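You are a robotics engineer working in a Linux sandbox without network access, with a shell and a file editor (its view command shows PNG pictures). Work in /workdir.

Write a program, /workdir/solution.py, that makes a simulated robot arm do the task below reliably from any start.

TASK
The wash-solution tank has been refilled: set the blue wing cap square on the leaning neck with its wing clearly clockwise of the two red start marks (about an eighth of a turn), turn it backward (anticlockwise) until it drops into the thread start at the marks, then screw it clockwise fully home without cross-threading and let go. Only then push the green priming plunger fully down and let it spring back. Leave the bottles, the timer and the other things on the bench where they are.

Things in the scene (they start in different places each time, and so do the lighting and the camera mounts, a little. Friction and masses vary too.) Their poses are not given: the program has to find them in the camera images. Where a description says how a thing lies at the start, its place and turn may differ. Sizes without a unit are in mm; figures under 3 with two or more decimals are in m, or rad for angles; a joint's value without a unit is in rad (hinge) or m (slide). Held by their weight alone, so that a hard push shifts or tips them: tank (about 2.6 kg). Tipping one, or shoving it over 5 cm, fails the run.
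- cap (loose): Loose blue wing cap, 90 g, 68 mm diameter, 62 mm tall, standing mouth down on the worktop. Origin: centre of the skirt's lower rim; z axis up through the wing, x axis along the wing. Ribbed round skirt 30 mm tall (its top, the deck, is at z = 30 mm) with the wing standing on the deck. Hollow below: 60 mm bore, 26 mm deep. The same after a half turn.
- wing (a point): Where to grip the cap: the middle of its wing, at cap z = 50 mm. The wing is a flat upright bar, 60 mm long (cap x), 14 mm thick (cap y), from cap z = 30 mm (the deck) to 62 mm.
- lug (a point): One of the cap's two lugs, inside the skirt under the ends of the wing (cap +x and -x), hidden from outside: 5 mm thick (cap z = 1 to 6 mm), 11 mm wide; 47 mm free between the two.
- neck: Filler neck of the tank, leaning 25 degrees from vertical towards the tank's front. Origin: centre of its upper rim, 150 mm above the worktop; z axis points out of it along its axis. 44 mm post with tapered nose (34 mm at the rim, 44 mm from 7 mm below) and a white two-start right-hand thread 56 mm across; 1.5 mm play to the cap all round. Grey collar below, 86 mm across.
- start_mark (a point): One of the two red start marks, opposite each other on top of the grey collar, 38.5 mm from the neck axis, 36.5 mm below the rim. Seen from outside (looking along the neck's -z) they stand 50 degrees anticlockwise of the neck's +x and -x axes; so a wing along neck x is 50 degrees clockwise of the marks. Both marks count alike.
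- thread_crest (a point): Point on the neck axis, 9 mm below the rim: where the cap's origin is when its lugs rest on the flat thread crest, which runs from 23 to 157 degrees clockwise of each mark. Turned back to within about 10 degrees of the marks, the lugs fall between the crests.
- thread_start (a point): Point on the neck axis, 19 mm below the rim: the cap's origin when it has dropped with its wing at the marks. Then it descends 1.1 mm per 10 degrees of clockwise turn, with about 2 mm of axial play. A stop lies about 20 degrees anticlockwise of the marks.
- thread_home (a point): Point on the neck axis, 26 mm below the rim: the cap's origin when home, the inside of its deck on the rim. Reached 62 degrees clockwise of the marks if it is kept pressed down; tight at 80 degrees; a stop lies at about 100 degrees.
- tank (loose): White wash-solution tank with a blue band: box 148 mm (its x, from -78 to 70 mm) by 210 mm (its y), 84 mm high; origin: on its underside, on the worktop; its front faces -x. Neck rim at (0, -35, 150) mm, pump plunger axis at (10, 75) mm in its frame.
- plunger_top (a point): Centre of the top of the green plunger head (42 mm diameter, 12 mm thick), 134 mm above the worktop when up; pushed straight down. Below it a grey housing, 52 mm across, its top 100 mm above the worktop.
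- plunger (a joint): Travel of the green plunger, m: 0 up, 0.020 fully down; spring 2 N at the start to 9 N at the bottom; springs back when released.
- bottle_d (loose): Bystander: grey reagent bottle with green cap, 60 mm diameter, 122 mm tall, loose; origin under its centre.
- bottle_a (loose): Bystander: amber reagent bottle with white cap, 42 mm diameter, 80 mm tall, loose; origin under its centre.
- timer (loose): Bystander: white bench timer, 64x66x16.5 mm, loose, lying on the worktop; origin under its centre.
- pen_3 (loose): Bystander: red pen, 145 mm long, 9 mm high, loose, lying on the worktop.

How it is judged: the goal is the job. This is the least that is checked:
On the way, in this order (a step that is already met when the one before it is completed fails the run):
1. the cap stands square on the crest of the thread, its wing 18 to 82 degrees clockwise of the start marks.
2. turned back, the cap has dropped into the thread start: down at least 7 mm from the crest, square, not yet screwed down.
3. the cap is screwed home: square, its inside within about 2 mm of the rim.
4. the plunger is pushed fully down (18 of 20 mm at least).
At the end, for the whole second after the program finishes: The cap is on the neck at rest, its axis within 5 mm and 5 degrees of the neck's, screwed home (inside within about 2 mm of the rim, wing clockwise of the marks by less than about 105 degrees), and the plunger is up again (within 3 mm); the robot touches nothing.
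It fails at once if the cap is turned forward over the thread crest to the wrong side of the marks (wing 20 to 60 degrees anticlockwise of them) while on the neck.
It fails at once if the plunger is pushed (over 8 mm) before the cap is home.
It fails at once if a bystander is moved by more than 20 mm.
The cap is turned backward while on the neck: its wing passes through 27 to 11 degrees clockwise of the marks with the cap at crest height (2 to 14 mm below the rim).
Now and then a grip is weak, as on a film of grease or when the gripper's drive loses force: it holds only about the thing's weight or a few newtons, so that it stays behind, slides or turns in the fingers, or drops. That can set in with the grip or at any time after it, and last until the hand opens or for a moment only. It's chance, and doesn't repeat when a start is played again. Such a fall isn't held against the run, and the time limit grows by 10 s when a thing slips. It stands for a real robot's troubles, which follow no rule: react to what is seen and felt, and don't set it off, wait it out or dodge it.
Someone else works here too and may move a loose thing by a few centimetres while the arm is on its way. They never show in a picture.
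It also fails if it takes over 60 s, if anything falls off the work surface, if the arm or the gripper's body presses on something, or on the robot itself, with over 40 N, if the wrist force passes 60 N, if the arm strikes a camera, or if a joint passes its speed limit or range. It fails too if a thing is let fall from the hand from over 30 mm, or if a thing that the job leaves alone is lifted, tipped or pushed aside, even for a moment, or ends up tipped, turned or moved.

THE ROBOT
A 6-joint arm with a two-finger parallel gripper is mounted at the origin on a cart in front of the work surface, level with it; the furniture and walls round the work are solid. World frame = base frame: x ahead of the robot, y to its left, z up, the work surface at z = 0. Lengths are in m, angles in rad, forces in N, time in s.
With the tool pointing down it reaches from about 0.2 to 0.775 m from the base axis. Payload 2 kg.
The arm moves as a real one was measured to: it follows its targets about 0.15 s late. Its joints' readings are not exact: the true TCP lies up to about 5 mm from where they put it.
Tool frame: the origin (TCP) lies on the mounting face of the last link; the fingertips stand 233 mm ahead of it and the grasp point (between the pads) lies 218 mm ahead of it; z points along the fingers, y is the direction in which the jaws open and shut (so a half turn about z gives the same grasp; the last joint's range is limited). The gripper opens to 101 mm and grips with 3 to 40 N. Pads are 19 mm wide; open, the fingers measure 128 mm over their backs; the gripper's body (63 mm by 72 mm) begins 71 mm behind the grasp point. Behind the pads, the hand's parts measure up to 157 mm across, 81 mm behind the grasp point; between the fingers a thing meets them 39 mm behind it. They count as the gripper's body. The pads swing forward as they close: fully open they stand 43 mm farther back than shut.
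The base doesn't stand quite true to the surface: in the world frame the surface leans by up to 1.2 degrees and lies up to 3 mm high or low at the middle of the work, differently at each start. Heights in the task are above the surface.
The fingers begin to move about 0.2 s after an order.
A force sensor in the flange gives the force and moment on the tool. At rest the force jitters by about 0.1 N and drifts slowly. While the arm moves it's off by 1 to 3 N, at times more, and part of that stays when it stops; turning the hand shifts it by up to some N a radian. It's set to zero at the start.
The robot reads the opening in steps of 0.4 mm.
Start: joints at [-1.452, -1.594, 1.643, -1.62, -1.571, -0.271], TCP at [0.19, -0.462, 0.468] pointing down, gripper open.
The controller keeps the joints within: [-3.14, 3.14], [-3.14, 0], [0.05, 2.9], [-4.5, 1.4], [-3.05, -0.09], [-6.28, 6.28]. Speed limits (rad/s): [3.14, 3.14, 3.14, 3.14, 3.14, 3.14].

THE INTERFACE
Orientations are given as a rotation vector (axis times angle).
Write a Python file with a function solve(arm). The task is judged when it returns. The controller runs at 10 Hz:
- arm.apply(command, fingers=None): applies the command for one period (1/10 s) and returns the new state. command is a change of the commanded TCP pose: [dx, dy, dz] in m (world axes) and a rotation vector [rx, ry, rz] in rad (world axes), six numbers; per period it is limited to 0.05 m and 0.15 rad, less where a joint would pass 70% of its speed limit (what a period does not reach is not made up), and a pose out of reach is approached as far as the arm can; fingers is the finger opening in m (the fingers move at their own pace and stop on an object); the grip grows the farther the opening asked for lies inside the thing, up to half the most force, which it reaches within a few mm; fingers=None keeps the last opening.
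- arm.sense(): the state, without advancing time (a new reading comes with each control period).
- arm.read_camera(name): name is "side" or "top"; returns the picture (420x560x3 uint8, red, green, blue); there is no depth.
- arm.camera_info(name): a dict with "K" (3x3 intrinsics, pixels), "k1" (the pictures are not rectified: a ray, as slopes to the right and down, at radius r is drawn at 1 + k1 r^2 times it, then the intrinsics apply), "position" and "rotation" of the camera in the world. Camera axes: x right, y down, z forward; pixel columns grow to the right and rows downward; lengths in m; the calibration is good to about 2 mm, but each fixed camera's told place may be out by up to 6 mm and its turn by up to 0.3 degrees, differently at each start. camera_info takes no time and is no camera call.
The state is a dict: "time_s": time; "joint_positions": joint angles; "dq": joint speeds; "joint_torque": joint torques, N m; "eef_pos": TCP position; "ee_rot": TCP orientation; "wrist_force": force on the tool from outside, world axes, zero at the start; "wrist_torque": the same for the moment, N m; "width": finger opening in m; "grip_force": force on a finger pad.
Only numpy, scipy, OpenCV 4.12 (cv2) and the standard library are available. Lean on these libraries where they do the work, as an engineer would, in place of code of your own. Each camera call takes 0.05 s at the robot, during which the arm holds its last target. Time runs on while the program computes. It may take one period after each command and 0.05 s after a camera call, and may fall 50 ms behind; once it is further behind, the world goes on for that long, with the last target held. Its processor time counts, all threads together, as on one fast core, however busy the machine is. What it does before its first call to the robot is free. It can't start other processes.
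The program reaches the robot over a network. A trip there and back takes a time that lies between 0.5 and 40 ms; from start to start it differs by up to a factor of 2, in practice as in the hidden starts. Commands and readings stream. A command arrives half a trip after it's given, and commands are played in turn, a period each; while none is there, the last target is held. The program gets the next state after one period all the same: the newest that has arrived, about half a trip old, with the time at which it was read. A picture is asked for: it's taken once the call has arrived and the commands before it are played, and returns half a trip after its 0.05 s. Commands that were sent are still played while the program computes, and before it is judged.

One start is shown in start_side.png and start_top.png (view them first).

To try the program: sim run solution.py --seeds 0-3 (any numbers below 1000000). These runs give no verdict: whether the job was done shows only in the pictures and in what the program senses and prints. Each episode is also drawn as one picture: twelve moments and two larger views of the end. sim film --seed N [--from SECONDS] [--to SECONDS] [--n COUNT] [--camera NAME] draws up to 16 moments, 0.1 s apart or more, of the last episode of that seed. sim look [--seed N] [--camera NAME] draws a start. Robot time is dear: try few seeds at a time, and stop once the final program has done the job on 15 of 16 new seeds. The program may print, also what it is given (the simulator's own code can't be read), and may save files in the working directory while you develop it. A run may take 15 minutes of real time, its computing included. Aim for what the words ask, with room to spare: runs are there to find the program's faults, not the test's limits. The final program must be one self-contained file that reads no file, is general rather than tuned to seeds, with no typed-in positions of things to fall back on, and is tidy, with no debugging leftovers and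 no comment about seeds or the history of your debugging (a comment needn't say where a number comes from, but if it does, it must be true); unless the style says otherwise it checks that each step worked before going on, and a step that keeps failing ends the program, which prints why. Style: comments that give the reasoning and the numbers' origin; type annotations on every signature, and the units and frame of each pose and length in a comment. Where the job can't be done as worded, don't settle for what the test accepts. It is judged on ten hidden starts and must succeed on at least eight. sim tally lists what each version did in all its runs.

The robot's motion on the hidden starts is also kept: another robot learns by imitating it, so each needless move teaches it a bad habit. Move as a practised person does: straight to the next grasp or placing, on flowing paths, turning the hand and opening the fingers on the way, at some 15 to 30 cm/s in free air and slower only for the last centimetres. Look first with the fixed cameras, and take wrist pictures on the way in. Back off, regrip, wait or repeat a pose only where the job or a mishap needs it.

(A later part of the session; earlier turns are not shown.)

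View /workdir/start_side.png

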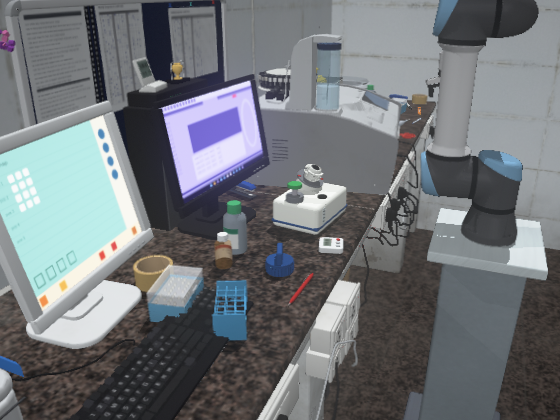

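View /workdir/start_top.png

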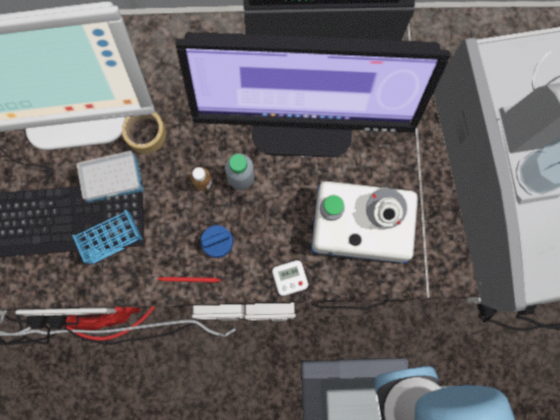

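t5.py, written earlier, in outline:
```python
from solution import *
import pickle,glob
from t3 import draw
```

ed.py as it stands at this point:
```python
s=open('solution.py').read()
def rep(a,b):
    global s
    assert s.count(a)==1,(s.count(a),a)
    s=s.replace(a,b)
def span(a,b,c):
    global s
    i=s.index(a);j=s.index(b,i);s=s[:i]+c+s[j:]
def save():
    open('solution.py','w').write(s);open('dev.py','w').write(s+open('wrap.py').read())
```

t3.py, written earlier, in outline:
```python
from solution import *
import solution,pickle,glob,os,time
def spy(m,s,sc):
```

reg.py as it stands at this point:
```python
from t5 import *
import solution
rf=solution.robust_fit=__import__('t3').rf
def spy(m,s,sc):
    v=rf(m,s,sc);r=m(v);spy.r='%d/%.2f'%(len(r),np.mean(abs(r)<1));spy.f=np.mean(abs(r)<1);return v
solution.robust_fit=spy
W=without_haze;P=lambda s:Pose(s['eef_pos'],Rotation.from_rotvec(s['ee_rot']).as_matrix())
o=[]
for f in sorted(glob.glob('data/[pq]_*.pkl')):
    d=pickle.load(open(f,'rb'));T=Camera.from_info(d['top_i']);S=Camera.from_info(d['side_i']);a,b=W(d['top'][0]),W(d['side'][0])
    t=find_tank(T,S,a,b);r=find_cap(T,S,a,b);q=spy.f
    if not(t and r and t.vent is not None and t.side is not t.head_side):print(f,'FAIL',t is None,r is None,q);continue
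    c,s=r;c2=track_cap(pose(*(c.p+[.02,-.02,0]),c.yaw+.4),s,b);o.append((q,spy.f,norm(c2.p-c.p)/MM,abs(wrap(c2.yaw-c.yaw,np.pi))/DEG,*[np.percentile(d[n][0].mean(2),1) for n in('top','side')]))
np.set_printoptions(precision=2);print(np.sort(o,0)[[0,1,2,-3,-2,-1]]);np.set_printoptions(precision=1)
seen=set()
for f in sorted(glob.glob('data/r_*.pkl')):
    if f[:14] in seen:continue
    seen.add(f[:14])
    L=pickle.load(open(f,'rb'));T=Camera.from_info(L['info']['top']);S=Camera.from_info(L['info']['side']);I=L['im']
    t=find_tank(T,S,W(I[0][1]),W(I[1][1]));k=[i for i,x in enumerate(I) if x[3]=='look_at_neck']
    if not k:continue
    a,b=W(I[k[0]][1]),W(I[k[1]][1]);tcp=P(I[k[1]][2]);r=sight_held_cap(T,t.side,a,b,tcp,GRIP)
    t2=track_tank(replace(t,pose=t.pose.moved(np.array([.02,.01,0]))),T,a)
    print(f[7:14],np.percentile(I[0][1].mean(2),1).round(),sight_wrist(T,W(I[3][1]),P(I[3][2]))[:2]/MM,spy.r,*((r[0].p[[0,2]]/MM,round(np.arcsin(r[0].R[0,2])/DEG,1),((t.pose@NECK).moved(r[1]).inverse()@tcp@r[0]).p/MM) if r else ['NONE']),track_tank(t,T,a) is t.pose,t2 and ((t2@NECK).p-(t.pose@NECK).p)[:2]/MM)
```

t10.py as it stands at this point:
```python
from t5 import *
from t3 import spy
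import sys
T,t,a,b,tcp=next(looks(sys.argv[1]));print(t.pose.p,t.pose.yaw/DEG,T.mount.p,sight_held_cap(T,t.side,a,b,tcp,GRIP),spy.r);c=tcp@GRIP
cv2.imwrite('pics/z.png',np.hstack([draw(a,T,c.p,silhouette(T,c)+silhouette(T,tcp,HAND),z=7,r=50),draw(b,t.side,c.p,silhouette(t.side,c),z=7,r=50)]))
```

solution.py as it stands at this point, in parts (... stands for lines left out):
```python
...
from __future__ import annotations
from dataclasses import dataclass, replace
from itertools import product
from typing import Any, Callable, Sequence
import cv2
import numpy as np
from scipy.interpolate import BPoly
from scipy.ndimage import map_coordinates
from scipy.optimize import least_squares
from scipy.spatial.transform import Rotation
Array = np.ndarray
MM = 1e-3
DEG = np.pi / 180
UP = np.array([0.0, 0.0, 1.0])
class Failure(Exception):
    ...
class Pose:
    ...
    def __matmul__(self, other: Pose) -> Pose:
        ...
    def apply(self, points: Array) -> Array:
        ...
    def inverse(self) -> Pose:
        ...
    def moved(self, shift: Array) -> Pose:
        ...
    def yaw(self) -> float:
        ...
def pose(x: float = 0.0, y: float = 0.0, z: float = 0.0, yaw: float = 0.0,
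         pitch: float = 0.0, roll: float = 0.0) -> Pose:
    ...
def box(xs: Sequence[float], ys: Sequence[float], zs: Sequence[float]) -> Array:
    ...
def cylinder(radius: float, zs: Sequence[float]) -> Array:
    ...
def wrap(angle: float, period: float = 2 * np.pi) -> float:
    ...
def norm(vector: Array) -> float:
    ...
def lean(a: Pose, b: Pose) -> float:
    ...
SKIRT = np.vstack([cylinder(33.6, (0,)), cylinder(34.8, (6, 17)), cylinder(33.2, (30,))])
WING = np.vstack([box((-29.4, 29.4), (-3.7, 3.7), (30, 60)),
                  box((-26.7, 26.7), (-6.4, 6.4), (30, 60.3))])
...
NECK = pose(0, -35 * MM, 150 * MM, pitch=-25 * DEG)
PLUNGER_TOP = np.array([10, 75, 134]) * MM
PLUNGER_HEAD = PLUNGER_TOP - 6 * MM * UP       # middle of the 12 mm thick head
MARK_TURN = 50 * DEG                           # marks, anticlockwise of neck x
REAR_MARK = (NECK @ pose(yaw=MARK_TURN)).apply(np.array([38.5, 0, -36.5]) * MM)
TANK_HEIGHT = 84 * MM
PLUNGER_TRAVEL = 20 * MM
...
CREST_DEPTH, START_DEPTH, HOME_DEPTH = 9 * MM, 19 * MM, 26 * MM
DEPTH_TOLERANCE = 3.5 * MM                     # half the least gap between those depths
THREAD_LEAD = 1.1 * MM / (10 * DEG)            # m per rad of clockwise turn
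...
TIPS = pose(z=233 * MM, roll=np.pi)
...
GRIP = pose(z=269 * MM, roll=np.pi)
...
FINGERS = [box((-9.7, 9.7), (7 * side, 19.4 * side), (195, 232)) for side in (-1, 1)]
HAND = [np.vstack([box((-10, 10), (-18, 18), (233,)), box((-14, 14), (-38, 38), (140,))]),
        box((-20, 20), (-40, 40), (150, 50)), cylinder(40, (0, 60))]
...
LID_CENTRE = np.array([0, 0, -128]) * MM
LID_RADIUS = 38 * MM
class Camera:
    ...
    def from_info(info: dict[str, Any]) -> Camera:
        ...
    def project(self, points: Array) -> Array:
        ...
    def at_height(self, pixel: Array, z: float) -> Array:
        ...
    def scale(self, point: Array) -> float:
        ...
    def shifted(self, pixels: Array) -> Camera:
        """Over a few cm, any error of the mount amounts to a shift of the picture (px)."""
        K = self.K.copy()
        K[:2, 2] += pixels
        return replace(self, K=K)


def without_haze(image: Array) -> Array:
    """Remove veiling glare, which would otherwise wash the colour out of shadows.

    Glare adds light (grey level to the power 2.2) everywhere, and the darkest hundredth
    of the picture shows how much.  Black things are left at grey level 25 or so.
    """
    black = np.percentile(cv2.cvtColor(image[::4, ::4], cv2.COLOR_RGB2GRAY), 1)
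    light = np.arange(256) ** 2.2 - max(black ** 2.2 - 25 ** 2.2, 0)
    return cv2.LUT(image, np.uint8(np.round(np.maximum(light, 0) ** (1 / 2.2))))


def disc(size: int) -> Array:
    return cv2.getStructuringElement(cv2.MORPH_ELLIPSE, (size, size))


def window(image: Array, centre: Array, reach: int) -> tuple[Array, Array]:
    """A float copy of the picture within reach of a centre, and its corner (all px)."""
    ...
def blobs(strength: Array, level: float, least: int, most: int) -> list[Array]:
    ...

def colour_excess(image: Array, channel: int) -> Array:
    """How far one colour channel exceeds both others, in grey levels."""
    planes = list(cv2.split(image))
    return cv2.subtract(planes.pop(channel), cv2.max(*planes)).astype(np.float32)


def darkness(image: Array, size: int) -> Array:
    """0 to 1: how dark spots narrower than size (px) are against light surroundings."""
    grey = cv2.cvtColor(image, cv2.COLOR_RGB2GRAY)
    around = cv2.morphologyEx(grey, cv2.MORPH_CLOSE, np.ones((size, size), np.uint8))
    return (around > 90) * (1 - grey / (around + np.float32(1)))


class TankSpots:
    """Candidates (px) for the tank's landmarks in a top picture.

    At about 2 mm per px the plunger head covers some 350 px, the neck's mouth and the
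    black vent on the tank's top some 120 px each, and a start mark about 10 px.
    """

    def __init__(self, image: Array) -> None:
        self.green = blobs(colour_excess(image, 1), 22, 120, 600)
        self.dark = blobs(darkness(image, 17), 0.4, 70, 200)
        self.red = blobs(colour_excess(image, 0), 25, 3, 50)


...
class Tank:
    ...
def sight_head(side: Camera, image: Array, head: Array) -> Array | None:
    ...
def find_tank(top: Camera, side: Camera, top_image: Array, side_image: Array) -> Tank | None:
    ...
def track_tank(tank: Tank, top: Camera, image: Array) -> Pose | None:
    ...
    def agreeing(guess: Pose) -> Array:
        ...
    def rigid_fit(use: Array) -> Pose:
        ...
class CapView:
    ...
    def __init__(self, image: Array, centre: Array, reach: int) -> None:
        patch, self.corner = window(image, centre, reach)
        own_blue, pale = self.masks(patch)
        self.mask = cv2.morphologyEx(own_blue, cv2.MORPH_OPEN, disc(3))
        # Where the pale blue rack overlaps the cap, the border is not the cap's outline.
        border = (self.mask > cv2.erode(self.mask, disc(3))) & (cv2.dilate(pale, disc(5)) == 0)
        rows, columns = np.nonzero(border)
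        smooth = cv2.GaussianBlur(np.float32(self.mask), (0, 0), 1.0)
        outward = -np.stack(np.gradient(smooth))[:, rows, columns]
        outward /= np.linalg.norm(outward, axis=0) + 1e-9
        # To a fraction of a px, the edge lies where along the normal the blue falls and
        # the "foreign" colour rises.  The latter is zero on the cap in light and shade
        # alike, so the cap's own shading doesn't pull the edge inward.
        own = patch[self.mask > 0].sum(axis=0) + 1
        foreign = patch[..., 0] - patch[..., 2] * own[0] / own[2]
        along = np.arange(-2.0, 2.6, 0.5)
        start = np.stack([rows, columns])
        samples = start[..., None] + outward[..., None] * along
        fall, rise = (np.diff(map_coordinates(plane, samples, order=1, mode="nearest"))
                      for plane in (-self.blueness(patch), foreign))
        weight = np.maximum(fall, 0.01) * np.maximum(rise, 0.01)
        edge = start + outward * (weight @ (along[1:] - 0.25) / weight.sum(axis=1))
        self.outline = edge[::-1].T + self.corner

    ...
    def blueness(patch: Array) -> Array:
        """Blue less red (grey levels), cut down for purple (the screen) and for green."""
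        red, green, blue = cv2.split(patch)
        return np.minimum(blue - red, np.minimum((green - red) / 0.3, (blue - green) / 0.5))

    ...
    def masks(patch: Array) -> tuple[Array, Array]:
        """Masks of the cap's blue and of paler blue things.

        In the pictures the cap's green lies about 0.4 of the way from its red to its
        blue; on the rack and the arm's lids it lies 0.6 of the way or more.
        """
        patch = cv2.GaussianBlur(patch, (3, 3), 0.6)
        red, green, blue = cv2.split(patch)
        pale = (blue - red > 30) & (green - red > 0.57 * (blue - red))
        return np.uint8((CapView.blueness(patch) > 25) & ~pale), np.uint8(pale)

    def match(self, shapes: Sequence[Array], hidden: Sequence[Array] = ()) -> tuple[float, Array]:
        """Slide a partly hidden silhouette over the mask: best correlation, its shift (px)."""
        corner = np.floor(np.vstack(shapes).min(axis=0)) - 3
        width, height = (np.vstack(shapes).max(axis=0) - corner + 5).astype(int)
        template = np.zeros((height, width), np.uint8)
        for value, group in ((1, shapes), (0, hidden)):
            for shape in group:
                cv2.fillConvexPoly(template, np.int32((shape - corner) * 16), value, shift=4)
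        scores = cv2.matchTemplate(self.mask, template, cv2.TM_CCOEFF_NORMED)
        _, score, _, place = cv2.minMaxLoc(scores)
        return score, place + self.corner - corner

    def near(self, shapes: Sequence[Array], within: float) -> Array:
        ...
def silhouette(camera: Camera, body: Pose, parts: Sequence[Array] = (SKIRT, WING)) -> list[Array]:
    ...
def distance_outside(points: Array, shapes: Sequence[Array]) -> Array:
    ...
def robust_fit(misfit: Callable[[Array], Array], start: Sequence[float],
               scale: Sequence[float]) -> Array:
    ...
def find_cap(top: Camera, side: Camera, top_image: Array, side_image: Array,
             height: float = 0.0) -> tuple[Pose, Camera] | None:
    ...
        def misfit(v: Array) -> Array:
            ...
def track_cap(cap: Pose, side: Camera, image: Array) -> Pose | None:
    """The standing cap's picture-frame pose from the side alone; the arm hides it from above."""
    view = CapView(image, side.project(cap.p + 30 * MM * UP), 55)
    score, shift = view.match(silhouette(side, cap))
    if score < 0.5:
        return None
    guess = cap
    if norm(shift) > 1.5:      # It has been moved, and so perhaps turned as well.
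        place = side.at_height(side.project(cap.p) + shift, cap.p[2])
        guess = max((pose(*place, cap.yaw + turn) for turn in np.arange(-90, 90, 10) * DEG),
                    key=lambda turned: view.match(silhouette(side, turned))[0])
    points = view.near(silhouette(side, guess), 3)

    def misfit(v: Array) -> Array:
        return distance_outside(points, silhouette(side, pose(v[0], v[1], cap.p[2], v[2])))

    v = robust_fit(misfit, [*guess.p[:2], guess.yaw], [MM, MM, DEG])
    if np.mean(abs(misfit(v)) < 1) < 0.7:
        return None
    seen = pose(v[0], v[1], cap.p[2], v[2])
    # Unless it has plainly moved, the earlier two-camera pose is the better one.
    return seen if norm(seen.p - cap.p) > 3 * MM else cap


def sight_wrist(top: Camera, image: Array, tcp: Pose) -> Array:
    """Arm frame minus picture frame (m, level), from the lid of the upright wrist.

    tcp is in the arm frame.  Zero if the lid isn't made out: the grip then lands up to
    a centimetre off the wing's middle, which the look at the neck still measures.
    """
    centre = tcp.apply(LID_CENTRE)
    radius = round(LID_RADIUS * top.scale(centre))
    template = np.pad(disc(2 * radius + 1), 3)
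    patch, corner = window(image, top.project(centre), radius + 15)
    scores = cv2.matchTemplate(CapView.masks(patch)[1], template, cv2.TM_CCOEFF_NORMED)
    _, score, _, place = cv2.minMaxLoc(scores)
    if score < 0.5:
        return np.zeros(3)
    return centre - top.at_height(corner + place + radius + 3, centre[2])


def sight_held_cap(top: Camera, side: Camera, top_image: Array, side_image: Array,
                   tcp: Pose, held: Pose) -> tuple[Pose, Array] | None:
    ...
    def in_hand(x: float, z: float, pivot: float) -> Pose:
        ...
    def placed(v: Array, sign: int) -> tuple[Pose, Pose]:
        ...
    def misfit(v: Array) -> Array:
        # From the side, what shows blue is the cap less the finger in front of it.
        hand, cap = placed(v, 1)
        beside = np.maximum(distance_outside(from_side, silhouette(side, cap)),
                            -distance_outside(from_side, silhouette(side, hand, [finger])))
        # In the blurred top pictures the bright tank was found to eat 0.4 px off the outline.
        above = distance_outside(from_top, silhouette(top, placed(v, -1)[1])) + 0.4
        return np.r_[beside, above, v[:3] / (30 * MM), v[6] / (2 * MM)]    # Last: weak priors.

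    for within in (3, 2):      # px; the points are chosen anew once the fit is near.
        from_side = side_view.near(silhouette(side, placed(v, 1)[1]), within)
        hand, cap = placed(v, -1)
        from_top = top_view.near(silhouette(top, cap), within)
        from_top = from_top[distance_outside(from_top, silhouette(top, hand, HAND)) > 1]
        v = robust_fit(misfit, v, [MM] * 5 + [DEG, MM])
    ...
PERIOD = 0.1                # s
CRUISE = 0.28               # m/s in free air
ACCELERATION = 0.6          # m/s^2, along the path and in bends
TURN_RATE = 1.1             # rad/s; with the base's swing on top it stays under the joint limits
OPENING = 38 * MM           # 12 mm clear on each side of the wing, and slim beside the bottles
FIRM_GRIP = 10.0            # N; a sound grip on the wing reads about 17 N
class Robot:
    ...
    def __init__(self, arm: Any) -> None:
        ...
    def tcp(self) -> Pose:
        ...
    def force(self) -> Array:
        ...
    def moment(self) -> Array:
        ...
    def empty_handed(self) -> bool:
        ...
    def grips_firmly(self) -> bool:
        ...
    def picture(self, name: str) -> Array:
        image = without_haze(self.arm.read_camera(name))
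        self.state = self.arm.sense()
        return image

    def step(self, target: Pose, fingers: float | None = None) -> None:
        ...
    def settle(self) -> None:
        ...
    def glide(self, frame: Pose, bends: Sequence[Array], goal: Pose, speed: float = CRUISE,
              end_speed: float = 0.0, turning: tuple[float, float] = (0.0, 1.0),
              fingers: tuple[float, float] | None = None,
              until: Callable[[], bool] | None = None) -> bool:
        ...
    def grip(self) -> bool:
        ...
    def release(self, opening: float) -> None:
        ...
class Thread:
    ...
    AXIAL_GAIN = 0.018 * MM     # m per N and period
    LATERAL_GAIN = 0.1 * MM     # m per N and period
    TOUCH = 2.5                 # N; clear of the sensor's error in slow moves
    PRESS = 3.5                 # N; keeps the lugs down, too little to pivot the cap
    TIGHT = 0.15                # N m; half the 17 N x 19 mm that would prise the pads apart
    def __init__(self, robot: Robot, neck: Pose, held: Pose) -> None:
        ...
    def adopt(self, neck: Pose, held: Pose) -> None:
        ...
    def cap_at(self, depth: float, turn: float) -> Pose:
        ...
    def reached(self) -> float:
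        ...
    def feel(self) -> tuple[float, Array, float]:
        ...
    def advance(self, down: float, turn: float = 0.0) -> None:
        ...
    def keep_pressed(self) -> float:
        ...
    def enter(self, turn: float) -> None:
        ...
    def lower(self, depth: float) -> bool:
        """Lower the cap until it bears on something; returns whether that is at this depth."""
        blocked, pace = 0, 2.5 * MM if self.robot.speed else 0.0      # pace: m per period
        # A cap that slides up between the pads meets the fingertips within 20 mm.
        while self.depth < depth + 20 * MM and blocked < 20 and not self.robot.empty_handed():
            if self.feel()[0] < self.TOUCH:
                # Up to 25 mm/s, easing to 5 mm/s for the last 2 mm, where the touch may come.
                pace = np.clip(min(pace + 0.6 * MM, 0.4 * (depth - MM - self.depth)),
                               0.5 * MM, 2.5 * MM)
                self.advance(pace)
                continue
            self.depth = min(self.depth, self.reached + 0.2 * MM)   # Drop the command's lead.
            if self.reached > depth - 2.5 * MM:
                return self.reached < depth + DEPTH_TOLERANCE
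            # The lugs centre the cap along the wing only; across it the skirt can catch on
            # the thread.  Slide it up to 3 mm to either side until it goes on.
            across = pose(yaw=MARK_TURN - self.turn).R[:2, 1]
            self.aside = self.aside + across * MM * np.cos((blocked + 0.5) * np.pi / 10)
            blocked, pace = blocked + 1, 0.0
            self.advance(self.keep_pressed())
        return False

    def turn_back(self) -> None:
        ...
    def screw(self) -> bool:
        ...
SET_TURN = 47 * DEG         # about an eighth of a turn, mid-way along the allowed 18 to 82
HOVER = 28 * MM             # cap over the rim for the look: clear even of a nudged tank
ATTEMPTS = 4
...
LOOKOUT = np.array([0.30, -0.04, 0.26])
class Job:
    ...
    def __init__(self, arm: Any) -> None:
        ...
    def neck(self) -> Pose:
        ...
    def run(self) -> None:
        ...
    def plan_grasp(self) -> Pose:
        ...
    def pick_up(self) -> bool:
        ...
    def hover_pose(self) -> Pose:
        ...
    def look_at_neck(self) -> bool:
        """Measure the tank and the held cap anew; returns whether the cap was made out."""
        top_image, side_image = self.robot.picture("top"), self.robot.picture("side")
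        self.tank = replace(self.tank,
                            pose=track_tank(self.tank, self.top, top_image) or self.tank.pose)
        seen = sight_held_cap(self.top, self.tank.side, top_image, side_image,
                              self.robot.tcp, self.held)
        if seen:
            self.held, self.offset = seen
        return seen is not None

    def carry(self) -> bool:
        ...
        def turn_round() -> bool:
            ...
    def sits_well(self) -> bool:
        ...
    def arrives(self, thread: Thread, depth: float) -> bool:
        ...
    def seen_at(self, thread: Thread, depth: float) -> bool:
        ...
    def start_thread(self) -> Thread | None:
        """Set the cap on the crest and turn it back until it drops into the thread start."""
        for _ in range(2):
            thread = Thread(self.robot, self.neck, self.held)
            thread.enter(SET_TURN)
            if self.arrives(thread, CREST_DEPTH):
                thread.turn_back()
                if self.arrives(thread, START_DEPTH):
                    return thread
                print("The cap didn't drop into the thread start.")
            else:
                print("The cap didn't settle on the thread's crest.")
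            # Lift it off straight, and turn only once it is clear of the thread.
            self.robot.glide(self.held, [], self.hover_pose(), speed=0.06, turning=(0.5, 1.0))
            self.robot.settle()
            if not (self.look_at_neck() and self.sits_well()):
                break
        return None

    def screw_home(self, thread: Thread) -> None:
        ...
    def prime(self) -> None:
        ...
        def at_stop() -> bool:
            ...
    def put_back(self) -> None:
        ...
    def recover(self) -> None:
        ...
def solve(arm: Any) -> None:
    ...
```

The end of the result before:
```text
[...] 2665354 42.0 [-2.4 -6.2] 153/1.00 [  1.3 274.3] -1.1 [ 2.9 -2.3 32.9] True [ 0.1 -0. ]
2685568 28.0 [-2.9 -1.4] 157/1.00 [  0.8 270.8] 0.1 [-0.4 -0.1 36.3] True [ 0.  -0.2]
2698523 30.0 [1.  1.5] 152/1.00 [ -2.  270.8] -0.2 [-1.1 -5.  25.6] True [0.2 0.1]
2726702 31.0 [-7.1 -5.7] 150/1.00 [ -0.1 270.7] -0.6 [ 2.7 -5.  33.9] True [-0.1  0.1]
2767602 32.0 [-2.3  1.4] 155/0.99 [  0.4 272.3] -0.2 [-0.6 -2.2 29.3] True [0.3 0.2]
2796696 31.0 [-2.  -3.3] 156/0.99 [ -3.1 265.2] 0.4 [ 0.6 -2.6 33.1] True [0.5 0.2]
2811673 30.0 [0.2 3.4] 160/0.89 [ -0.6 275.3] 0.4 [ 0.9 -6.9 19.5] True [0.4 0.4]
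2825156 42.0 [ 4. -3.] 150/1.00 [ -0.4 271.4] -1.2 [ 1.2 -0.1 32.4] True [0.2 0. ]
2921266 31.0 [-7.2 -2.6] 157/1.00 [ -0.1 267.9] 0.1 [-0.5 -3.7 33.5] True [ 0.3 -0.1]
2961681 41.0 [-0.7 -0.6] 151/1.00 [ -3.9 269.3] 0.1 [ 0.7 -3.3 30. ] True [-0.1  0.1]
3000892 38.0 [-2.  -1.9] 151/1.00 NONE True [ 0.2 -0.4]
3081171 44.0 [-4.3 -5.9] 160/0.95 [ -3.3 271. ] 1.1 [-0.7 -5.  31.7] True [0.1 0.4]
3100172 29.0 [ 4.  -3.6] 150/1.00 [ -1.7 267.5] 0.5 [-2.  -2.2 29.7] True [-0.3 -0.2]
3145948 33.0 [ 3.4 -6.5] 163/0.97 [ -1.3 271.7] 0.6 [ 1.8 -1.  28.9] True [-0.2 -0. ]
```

```bash
cd /workdir; cat > t11.py <<'E'
from t5 import *
f='data/r_2811673_4736.pkl';I=pickle.load(open(f,'rb'))['im'];row=[]
for T,t,a,b,tcp in looks(f):
    a=without_haze(a);h,o=sight_held_cap(T,t.side,a,b,tcp,GRIP);c=tcp.moved(-o)@h;print(h.p/MM,o/MM)
    row.append(draw(a,T,c.p,silhouette(T,c),z=7,r=30)[:420,:420])
u=np.int32(T.project(c.p));print(cv2.blur(a,(1,3))[u[1]-4,u[0]-32:u[0]+24:2].tolist())
cv2.imwrite('pics/z.png',np.vstack([np.hstack([I[0][1],I[3][1],a])[...,::-1],np.hstack(row)]))
E
python3 t11.py
```

View /workdir/pics/z.png

```text
[ -0.6   0.  275.3] [-2.5 10.1  1.2]
[ -1.   0. 276.] [-2.1 10.7  1. ]
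[ -0.6   0.  275.6] [-2.4 10.3  1. ]
[ -1.5   0.  275.9] [-2.4 10.9  1. ]
[[118, 121, 119], [87, 89, 90], [85, 87, 88], [83, 85, 87], [85, 87, 90], [98, 101, 100], [125, 128, 125], [118, 123, 121], [82, 87, 96], [62, 71, 86], [57, 65, 85], [56, 68, 89], [56, 66, 89], [55, 66, 90], [52, 66, 89], [54, 66, 89], [49, 60, 81], [50, 59, 78], [53, 69, 100], [62, 90, 136], [68, 99, 151], [66, 98, 148], [63, 94, 145], [64, 95, 146], [63, 95, 146], [63, 90, 138], [68, 68, 75], [75, 69, 66]]
```

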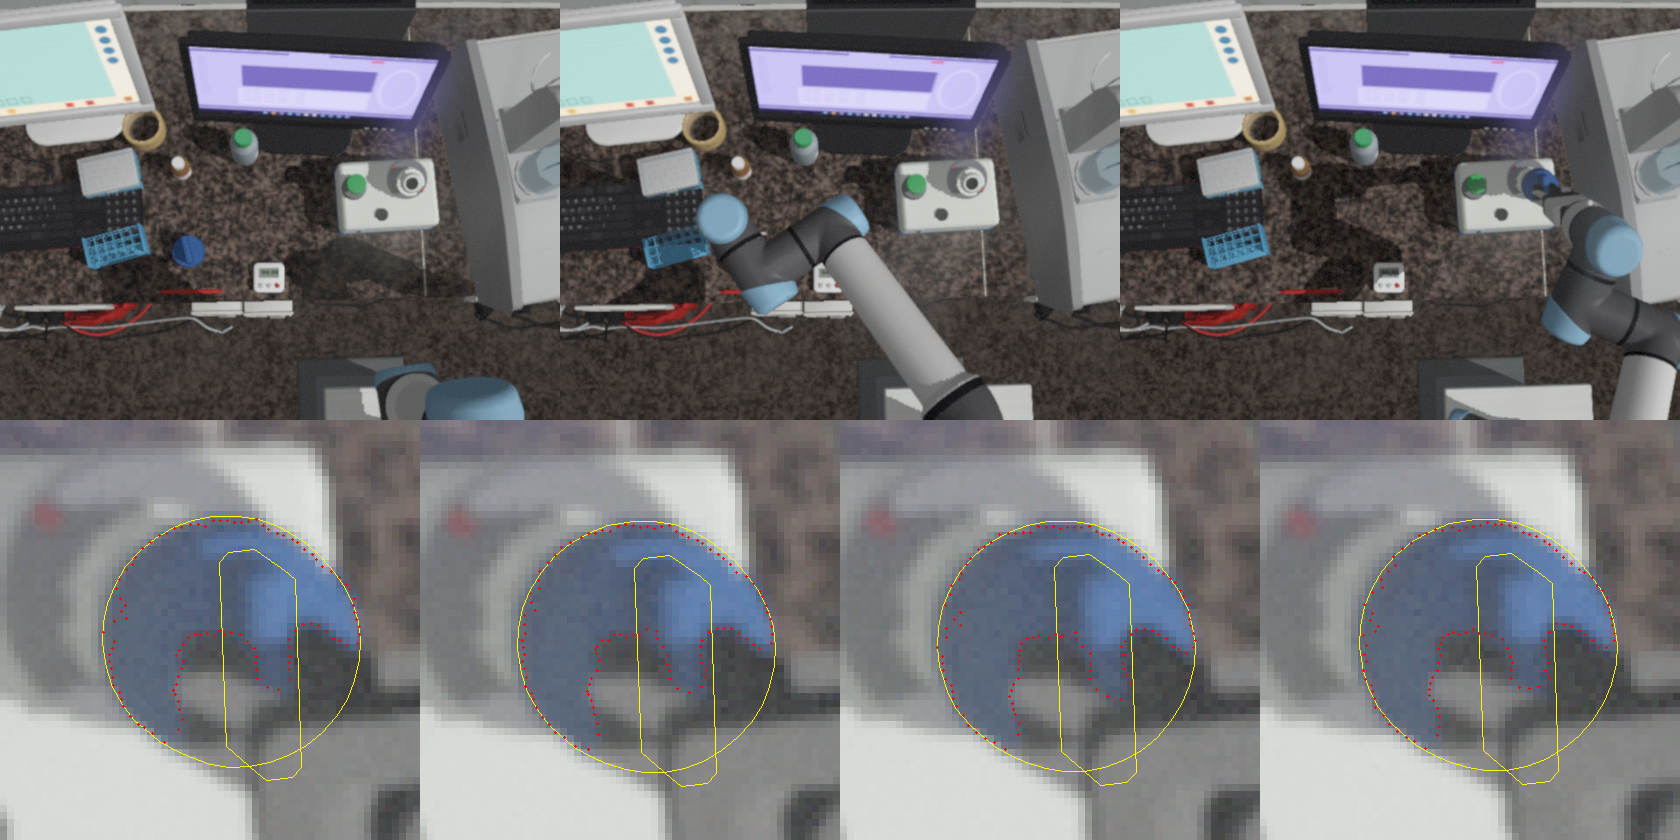

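```bash
cd /workdir; python3 - <<'E'
from ed import *
span("def without_haze","def disc(size","")
rep("without_haze(self.arm.read_camera(name))","self.arm.read_camera(name)")
rep("(green - red) / 0.3, (blue - green) / 0.5","(green - red) / 0.25, (blue - green) / 0.5")
rep('''        return np.uint8((CapView.blueness(patch) > 25) & ~pale), np.uint8(pale)''','''        # Shadow or a smudge on the lens can wash the blue out from 100 grey levels to 25,
        # so the threshold follows the blue that is there.
        strength = CapView.blueness(patch)
        level = np.clip(0.4 * np.median(np.append(strength[strength > 20], 20)), 12, 25)
        return np.uint8((strength > level) & ~pale), np.uint8(pale)''')
save()
s=open('reg.py').read().replace("W=without_haze;","""import sys
al=float(sys.argv[1])
def W(i):
    l=(i/np.float32(255))**2.2;return np.uint8(np.clip(255*((1-al)*l+al*cv2.GaussianBlur(l,(0,0),25))**(1/2.2)+.5+np.random.randn(*i.shape)*(al>0),0,255))
""").replace("o.append((q,spy.f,norm(c2","c2 is None and print(f,'track fail');c2=c2 or c;o.append((q,spy.f,norm(c2").replace("    if not k:continue","    if not k or not t:print(f,t is None);continue")
open('reg.py','w').write(s)
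E
export OMP_NUM_THREADS=1; python3 reg.py 0; python3 reg.py 0.25
```

```text
data/q_3136039.pkl track fail
[[ 0.9   0.6   0.    0.   24.67 17.33]
 [ 0.92  0.82  0.01  0.   25.33 17.33]
 [ 0.93  0.86  0.01  0.   26.66 18.67]
 [ 1.    1.    0.17  1.11 41.33 34.33]
 [ 1.    1.    0.18  1.14 42.67 34.67]
 [ 1.    1.    0.2   1.5  43.33 34.67]]
2389208 31.0 [-4.  -7.7] 153/1.00 [ -0.8 269.2] -1.1 [-1.6 -1.6 30.7] True [ 0.4 -0.1]
2538765 27.0 [-3.3 -4.4] 157/0.98 [ -1.8 272.7] -0.3 [-2.3 -1.7 25.5] True [1.  0.1]
2548897 33.0 [ -0.4 -10.4] 157/0.96 [  2.2 275.1] 0.2 [ 2.8 -5.3 23.1] True [0.6 0.3]
2569045 34.0 [ -5.  -10.9] 147/1.00 [  0.9 272.3] -1.1 [ 2.6 -2.8 30.9] True [ 0.1 -0.3]
2581008 29.0 [ 3.5 -0.7] 155/0.98 [  1.1 275.1] 0.6 [ 0.4 -1.9 26.6] True [-0.3 -0.3]
2647856 33.0 [-4.3  2.1] 154/0.98 [ -5.9 276.6] 2.4 [-1.3 -2.8 27.5] True [0.5 0.1]
2665354 42.0 [-2.5 -4.7] 155/1.00 [  1.4 274.4] -1.1 [ 3.  -2.3 32.7] True [ 0. -0.]
2685568 28.0 [-2.9 -1.4] 155/1.00 [  0.7 271. ] 0.1 [-0.3 -0.1 36.3] True [ 0.  -0.2]
2698523 30.0 [1.  1.5] 153/1.00 [ -2.  270.8] -0.3 [-1.1 -5.  25.6] True [0.2 0.1]
2726702 31.0 [-7.1 -5.7] 152/1.00 [ -0.1 270.7] -0.6 [ 2.7 -4.9 33.9] True [-0.1  0.1]
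2767602 32.0 [-2.3  1.4] 154/0.99 [  0.5 272.6] -0.1 [-0.6 -2.2 29.2] True [0.4 0.2]
2796696 31.0 [-2.  -3.3] 161/1.00 [ -2.9 266.9] 0.3 [ 0.7 -2.6 33. ] True [0.5 0.2]
2811673 30.0 [0.2 3.4] 157/0.93 [ -0.5 275.4] 0.2 [ 1.3 -5.3 19.9] True [0.4 0.4]
2825156 42.0 [ 4. -3.] 151/1.00 [ -0.4 271.6] -1.2 [ 1.2 -0.2 32.2] True [0.2 0. ]
data/r_2847610_1025.pkl False
2921266 31.0 [-7.2 -2.6] 157/1.00 [ -0.1 268. ] 0.1 [-0.5 -3.7 33.5] True [ 0.2 -0.1]
2961681 41.0 [-2.2 -2.2] 152/1.00 [ -3.8 269.4] 0.1 [ 0.8 -3.3 29.9] True [-0.1  0. ]
3000892 38.0 [-0.4 -1.9] 152/1.00 NONE True [ 0.1 -0.3]
3081171 44.0 [-4.3 -5.9] 160/0.94 [ -3.3 271.1] 1.1 [-0.7 -5.1 31.6] True [-0.1  0.5]
3100172 29.0 [ 4.  -3.6] 152/1.00 [ -1.7 268.4] 0.6 [-2.  -2.2 29.6] True [-0.3 -0.2]
3145948 33.0 [ 3.4 -6.5] 163/0.97 [ -1.3 271.7] 0.6 [ 1.8 -1.  28.9] True [-0.2 -0. ]
data/q_2597837.pkl track fail
data/q_2632781.pkl FAIL True False 0.9939024390243902
data/q_2758489.pkl track fail
data/q_2819388.pkl track fail
data/q_2851167.pkl FAIL True False 1.0
data/q_2915490.pkl track fail
[[ 0.85  0.48  0.    0.   24.67 17.33]
 [ 0.87  0.66  0.    0.   25.33 17.33]
 [ 0.88  0.69  0.    0.   26.66 18.67]
 [ 1.    1.    0.14  0.81 41.33 34.33]
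 [ 1.    1.    0.15  0.84 42.67 34.67]
 [ 1.    1.    0.2   1.11 43.33 34.67]]
2389208 31.0 [-4.  -7.7] 153/0.99 [ -0.8 268.1] -0.9 [-1.9 -1.6 30.6] True [ 0.4 -0. ]
2538765 27.0 [-3.3 -4.4] 163/0.91 [ -1.6 271.1] -0.2 [-2.3 -2.  25.3] True [0.4 0.2]
2548897 33.0 [ -0.4 -10.4] 166/0.88 [  2.4 274.5] 0.1 [ 2.5 -6.1 22.9] True [0.4 0.3]
2569045 34.0 [ -5.  -10.9] 148/1.00 [  0.4 271.3] -0.7 [ 2.5 -3.3 30.8] True [ 0.3 -0.6]
2581008 29.0 [ 3.5 -0.7] 155/0.99 [  1.  274.7] 0.7 [ 0.2 -1.2 26.9] True [-0.6 -0.2]
2647856 33.0 [-4.3  2.1] 157/0.92 [ -5.8 276.1] 2.5 [-1.5 -3.1 27.3] True [0.7 0.2]
2665354 42.0 [-2.4 -6.2] 157/1.00 [  1.6 273.6] -1.0 [ 2.6 -1.9 32.9] True [-0.7  0.7]
2685568 28.0 [-2.9 -1.4] 164/0.95 [  0.6 268.6] -0.0 [-0.7 -0.7 36. ] True [-0. -0.]
2698523 30.0 [1.  1.5] 155/1.00 [ -2.3 269.6] -0.0 [-1.1 -5.4 25.3] True [0.2 0.1]
2726702 31.0 [-7.1 -7.3] 150/0.99 [ -0.1 269.1] -0.5 [ 2.3 -4.7 33.8] True [0.3 0.3]
2767602 32.0 [-2.3  1.4] 160/0.93 [  0.6 272.3] -0.2 [-0.8 -3.1 28.9] True [0.4 0.3]
2796696 31.0 [-2.  -3.3] 160/0.99 [ -2.8 266.4] 0.2 [ 0.8 -2.8 33. ] True [0.3 0.6]
2811673 30.0 [0.2 3.4] 164/0.91 [ -0.4 275. ] 0.3 [ 1.2 -5.1 20. ] False None
2825156 42.0 [ 2.4 -4.5] 164/0.90 [ -0.3 270.3] -1.1 [ 0.9  0.2 32.1] True [0.3 0.3]
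data/r_2847610_1025.pkl False
2921266 31.0 [-7.2 -2.6] 158/1.00 [ -0.5 264.7] 0.5 [-0.8 -3.7 33.5] True [0.2 0.2]
2961681 41.0 [-0.7 -0.6] 153/0.99 [ -3.9 268. ] 0.9 [-0.  -2.9 30. ] True [-0.1  0.3]
3000892 38.0 [-2.  -1.9] 153/0.99 NONE True [-0.8  0.4]
3081171 44.0 [-4.3 -5.9] 166/0.93 [ -3.6 270. ] 1.5 [-1.3 -5.3 31.7] True [-0.5  1.2]
3100172 29.0 [ 4.  -3.6] 154/1.00 [ -1.8 267.1] 0.6 [-2.  -2.3 29.5] True [-0.6 -0.3]
3145948 33.0 [ 1.8 -6.5] 166/0.92 [ -1.2 271.1] 0.6 [ 1.7 -1.4 28.5] True [-0.1  0. ]
```

```bash
cd /workdir; cat > t12.py <<'E'
from t5 import *
from t3 import spy
def W(i,al):
    l=(i/np.float32(255))**2.2;return np.uint8(np.clip(255*((1-al)*l+al*cv2.GaussianBlur(l,(0,0),25))**(1/2.2)+.5,0,255))
row=[]
for f,al in(('3136039',0),('2597837',.25),('2758489',.25),('2819388',.25),('2915490',.25),('2632781',.25),('2851167',.25)):
    d=pickle.load(open(f'data/q_{f}.pkl','rb'));T=Camera.from_info(d['top_i']);S=Camera.from_info(d['side_i']);a,b=W(d['top'][0],al),W(d['side'][0],al)
    t=find_tank(T,S,d['top'][0],d['side'][0]);sp=TankSpots(a)
    print(f,[round(min(norm(p-T.project(t.pose.apply(P))) for p in l),1) for l,P in((sp.green,PLUNGER_HEAD),(sp.dark,NECK.p),(sp.red,REAR_MARK))],sight_head(S,b,t.pose.apply(PLUNGER_HEAD)))
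    c,s=find_cap(T,S,a,b);row.append(draw(b,s,c.p,silhouette(s,c),z=6,r=45))
cv2.imwrite('pics/z.png',np.vstack([np.hstack(row[:3]),np.hstack(row[3:6])]))
E
python3 t12.py
```

View /workdir/pics/z.png

```text
3136039 [0.0, 0.0, 0.3] [301.7 191.1]
2597837 [0.3, 0.1, 0.4] [282.9 186.5]
2758489 [0.1, 0.7, 0.2] [279.6 184.9]
2819388 [0.0, 0.1, 0.3] [299.5 176. ]
2915490 [0.1, 0.1, 0.4] [285.  202.7]
2632781 [0.1, 1.0, 0.2] [286.  186.9]
2851167 [0.5, 150.7, 0.4] [287.3 182.8]
```

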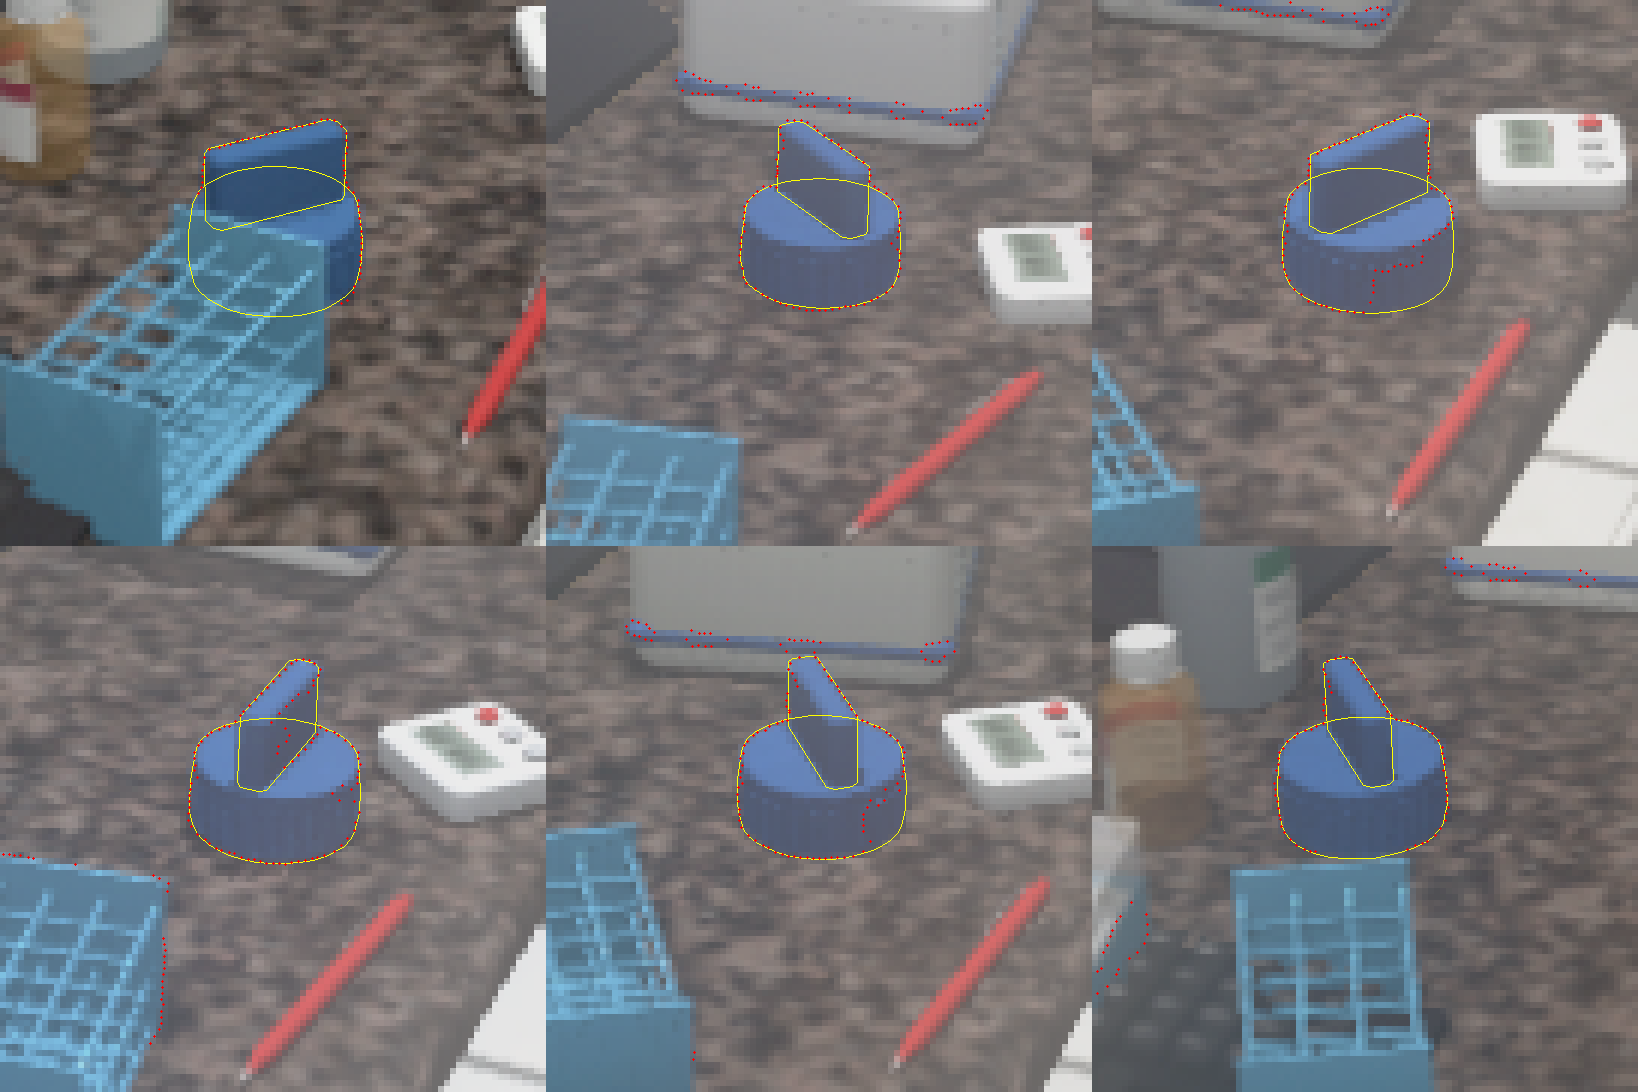

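```bash
cd /workdir; python3 - <<'E'
from ed import *
span("def darkness(","class TankSpots",'''def darkness(image: Array, size: int) -> Array:
    """1 in dark spots narrower than size (px), 0 in their light surroundings.

    It is scaled by each spot's own contrast, which shadow or a smudged lens can halve.
    """
    grey = cv2.GaussianBlur(cv2.cvtColor(image, cv2.COLOR_RGB2GRAY), (3, 3), 0.6)
    square = np.ones((size, size), np.uint8)
    around = cv2.morphologyEx(grey, cv2.MORPH_CLOSE, square)
    contrast = cv2.dilate(around - grey, square)
    return ((around > 100) & (contrast > around // 5)) * (around - grey) / (contrast + np.float32(1))


''')
rep("darkness(image, 17), 0.4,","darkness(image, 17), 0.55,")
rep('''        # Where the pale blue rack overlaps''','''        self.likely = np.float32(self.mask + 0.45 * pale)   # The cap may lie behind the rack.
        # Where the pale blue rack overlaps''')
rep('''        scores = cv2.matchTemplate(self.mask, template, cv2.TM_CCOEFF_NORMED)
        _, score, _, place = cv2.minMaxLoc(scores)
        return score, place''','''        scores = cv2.matchTemplate(self.likely, template, cv2.TM_CCOEFF)
        _, score, _, place = cv2.minMaxLoc(scores)
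        return score / (template.var() * template.size + 1), place''')
rep("np.zeros((height, width), np.uint8)","np.zeros((height, width), np.float32)")
rep('''"""Slide a partly hidden silhouette over the mask: best correlation, its shift (px)."""''','''"""Slide a partly hidden silhouette about: best score (1 is perfect), its shift (px)."""''')
span("    score, shift = view.match(silhouette(side, cap))","def sight_wrist",'''
    def fit(yaw: float) -> tuple[float, Pose]:
        """Starting from a yaw (rad): how well the outline then agrees (0 to 1), and the pose."""
        score, shift = view.match(silhouette(side, pose(*cap.p, yaw)))
        place = side.at_height(side.project(cap.p) + shift, cap.p[2])
        points = view.near(silhouette(side, pose(*place, yaw)), 5)
        if score < 0.45 or len(points) < 30:
            return 0.0, cap

        def misfit(v: Array) -> Array:
            return distance_outside(points, silhouette(side, pose(v[0], v[1], cap.p[2], v[2])))

        v = robust_fit(misfit, [*place[:2], yaw], [MM, MM, DEG])
        return np.mean(np.exp(-misfit(v) ** 2)), pose(v[0], v[1], cap.p[2], v[2])

    agreement, seen = fit(cap.yaw)
    # Unless it has plainly moved, the earlier two-camera pose is the better one.
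    if agreement > 0.55 and norm(seen.p - cap.p) < 3 * MM and abs(wrap(seen.yaw - cap.yaw)) < 0.15:
        return cap
    agreement, seen = max((fit(seen.yaw + turn * DEG) for turn in (0, -45, 45, 90)),
                          key=lambda result: result[0])
    return seen if agreement > 0.6 else None


''')
rep('''        top_image, side_image = self.robot.picture("top"), self.robot.picture("side")
        self.tank = replace(self.tank,
                            pose=track_tank(self.tank, self.top, top_image) or self.tank.pose)
        seen = sight_held_cap(self.top, self.tank.side, top_image, side_image,
                              self.robot.tcp, self.held)
        if seen:
            self.held, self.offset = seen
        return seen is not None''','''        for _ in range(2):
            pictures = self.robot.picture("top"), self.robot.picture("side")
            tracked = track_tank(self.tank, self.top, pictures[0])
            self.tank = replace(self.tank, pose=tracked or self.tank.pose)
            seen = sight_held_cap(self.top, self.tank.side, *pictures, self.robot.tcp, self.held)
            if seen:
                self.held, self.offset = seen
                return True
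        return False''')
rep("np.mean(abs(misfit(v)) < 1) < 0.7:","np.mean(abs(misfit(v)) < 1) < 0.6:")
rep("if self.reached > depth - 2.5 * MM:","if self.reached > depth - 3 * MM:")
save()
E
cat >> reg.py <<'E'
L=pickle.load(open('data/r_2847610_1025.pkl','rb'));I=L['im'];T=Camera.from_info(L['info']['top']);S=Camera.from_info(L['info']['side']);c,s=find_cap(T,S,I[0][1],I[1][1])
print('tipped',find_cap(T,S,I[-2][1],I[-1][1]),spy.r,track_cap(c,s,I[-1][1]),spy.r)
E
export OMP_NUM_THREADS=1; python3 reg.py 0; python3 reg.py 0.25
```

```text
[[ 0.9   0.52  0.01  0.   24.67 17.33]
 [ 0.92  0.59  0.01  0.   25.33 17.33]
 [ 0.93  0.61  0.01  0.01 26.66 18.67]
 [ 1.    0.86  0.17  1.23 41.33 34.33]
 [ 1.    1.    0.17  1.23 42.67 34.67]
 [ 1.    1.    0.18  1.49 43.33 34.67]]
2389208 31.0 [-4.  -7.7] 153/1.00 [ -0.8 269.2] -1.1 [-1.6 -1.7 30.7] True [ 0.3 -0.1]
2538765 27.0 [-3.3 -4.4] 157/0.98 [ -1.8 272.7] -0.3 [-2.3 -1.7 25.5] True [0.7 0.3]
2548897 33.0 [ -0.4 -10.4] 157/0.96 [  2.2 275.1] 0.2 [ 2.8 -5.4 23.1] True [0.6 0.2]
2569045 34.0 [ -5.  -10.9] 147/1.00 [  0.9 272.3] -1.1 [ 2.7 -2.9 30.9] True [ 0.2 -0.4]
2581008 29.0 [ 3.5 -0.7] 155/0.98 [  1.1 275.1] 0.6 [ 0.2 -1.7 26.7] True [-0.9 -0.2]
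2647856 33.0 [-4.3  2.1] 154/0.98 [ -5.9 276.6] 2.4 [-1.2 -2.7 27.5] True [0.7 0.2]
2665354 42.0 [-2.5 -4.7] 155/1.00 [  1.4 274.4] -1.1 [ 3.  -2.3 32.7] True [0.1 0.2]
2685568 28.0 [-2.9 -1.4] 155/1.00 [  0.7 271. ] 0.1 [-0.3 -0.  36.3] True [ 0.1 -0.1]
2698523 30.0 [1.  1.5] 153/1.00 [ -2.  270.8] -0.3 [-1.1 -5.1 25.6] True [0.1 0. ]
2726702 31.0 [-7.1 -5.7] 152/1.00 [ -0.1 270.7] -0.6 [ 2.7 -4.9 33.9] True [-0.   0.2]
2767602 32.0 [-2.3  1.4] 154/0.99 [  0.5 272.6] -0.1 [-0.6 -2.4 29.1] True [0.3 0.1]
2796696 31.0 [-2.  -3.3] 161/1.00 [ -2.9 266.9] 0.3 [ 0.7 -2.6 33. ] True [0.3 0.4]
2811673 30.0 [0.2 3.4] 157/0.93 [ -0.5 275.4] 0.2 [ 1.3 -5.3 19.9] True [0.3 0.4]
2825156 42.0 [ 4. -3.] 151/1.00 [ -0.4 271.6] -1.2 [ 1.2 -0.2 32.2] True [0.1 0. ]
data/r_2847610_1025.pkl False
2921266 31.0 [-7.2 -2.6] 157/1.00 [ -0.1 268. ] 0.1 [-0.4 -3.7 33.5] True [ 0.3 -0.1]
2961681 41.0 [-2.2 -2.2] 152/1.00 [ -3.8 269.4] 0.1 [ 0.8 -3.3 29.9] True [-0.2  0.1]
3000892 38.0 [-0.4 -1.9] 152/1.00 NONE True [0.1 0.1]
3081171 44.0 [-4.3 -5.9] 160/0.94 [ -3.3 271.1] 1.1 [-0.7 -5.1 31.6] True [-0.7  1. ]
3100172 29.0 [ 4.  -3.6] 152/1.00 [ -1.7 268.4] 0.6 [-1.9 -2.3 29.5] True [-0.2 -0.3]
3145948 33.0 [ 3.4 -6.5] 163/0.97 [ -1.3 271.7] 0.6 [ 1.8 -1.2 28.8] True [-1.2 -0.1]
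tipped None 168/0.52 None 94/0.62
data/q_2597837.pkl track fail
data/q_2758489.pkl track fail
[[ 0.8   0.33  0.    0.   24.67 17.33]
 [ 0.83  0.51  0.    0.   25.33 17.33]
 [ 0.84  0.56  0.    0.   26.66 18.67]
 [ 1.    0.98  0.18  1.2  41.33 34.33]
 [ 1.    1.    0.18  1.23 42.67 34.67]
 [ 1.    1.    0.2   1.63 43.33 34.67]]
2389208 31.0 [-4.  -7.7] 153/0.99 [ -1.  266.8] -1.0 [-1.7 -1.9 30.5] True [ 0.4 -0. ]
2538765 27.0 [-3.3 -4.4] 176/0.86 [ -1.3 272. ] -0.5 [-2.3 -2.1 25.2] True [0.  0.5]
2548897 33.0 [ -0.4 -10.4] 168/0.88 [  2.1 274.3] 0.1 [ 2.5 -6.3 22.9] True [0.8 0.3]
2569045 34.0 [ -5.  -10.9] 149/0.99 [  0.7 271.3] -0.9 [ 2.6 -3.2 30.8] True [ 0.5 -0.4]
2581008 29.0 [ 3.5 -0.7] 156/0.98 [  1.1 274.8] 0.6 [ 0.3 -1.4 26.8] True [-1.1 -0.2]
2647856 33.0 [-4.3  2.1] 159/0.94 [ -6.  275.9] 2.6 [-1.5 -3.5 27.2] True [0.6 0.1]
2665354 42.0 [-2.4 -6.2] 158/1.00 [  1.6 273.3] -1.0 [ 2.8 -2.3 32.6] True [0.2 0. ]
2685568 28.0 [-2.9 -1.4] 164/0.94 [  0.8 268.8] -0.1 [-0.6 -0.7 36. ] True [ 0.2 -0.2]
2698523 30.0 [1.  1.5] 153/1.00 [ -2.2 268.9] -0.2 [-1.  -5.4 25.4] True [ 0.2 -0. ]
2726702 31.0 [-7.1 -7.3] 148/0.98 [  0.2 266.1] -0.3 [ 2.4 -4.9 33.7] True [0.3 0.2]
2767602 32.0 [-2.5 -0.2] 161/0.94 [  0.3 272.2] -0.2 [-0.7 -3.  29. ] True [0.5 0.3]
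2796696 31.0 [-2.  -3.3] 159/0.97 [ -2.7 264.7] 0.1 [ 1.  -2.9 33. ] True [0.3 0.6]
2811673 30.0 [0.2 3.4] 158/0.95 [ -0.4 274.5] 0.3 [ 1.4 -5.3 20. ] False None
2825156 42.0 [ 4. -3.] 163/0.91 [ -0.4 270.2] -1.0 [ 1.1 -0.3 31.8] True [0.2 0.1]
data/r_2847610_1025.pkl False
2921266 31.0 [-7.2 -2.6] 156/1.00 [ -0.5 265. ] 0.2 [-0.6 -3.8 33.4] True [0.2 0.2]
2961681 41.0 [-0.7 -0.6] 152/0.99 [ -3.5 268.1] 0.7 [ 0.5 -3.5 29.5] True [-0.3  0.1]
3000892 38.0 [-2.  -1.9] 152/0.99 NONE True [-0.3  0.2]
3081171 44.0 [-4.3 -5.9] 163/0.94 [ -3.4 270.7] 1.5 [-0.8 -5.5 31.4] True [-0.9  1.3]
3100172 29.0 [ 4.  -3.6] 155/1.00 [ -1.5 267.6] 0.4 [-2.  -2.4 29.5] True [-0.5 -0.2]
3145948 33.0 [ 1.8 -6.5] 166/0.92 [ -1.2 271.1] 0.5 [ 1.8 -1.5 28.4] True [-0.  -0.1]
tipped None 168/0.52 None 94/0.62
```

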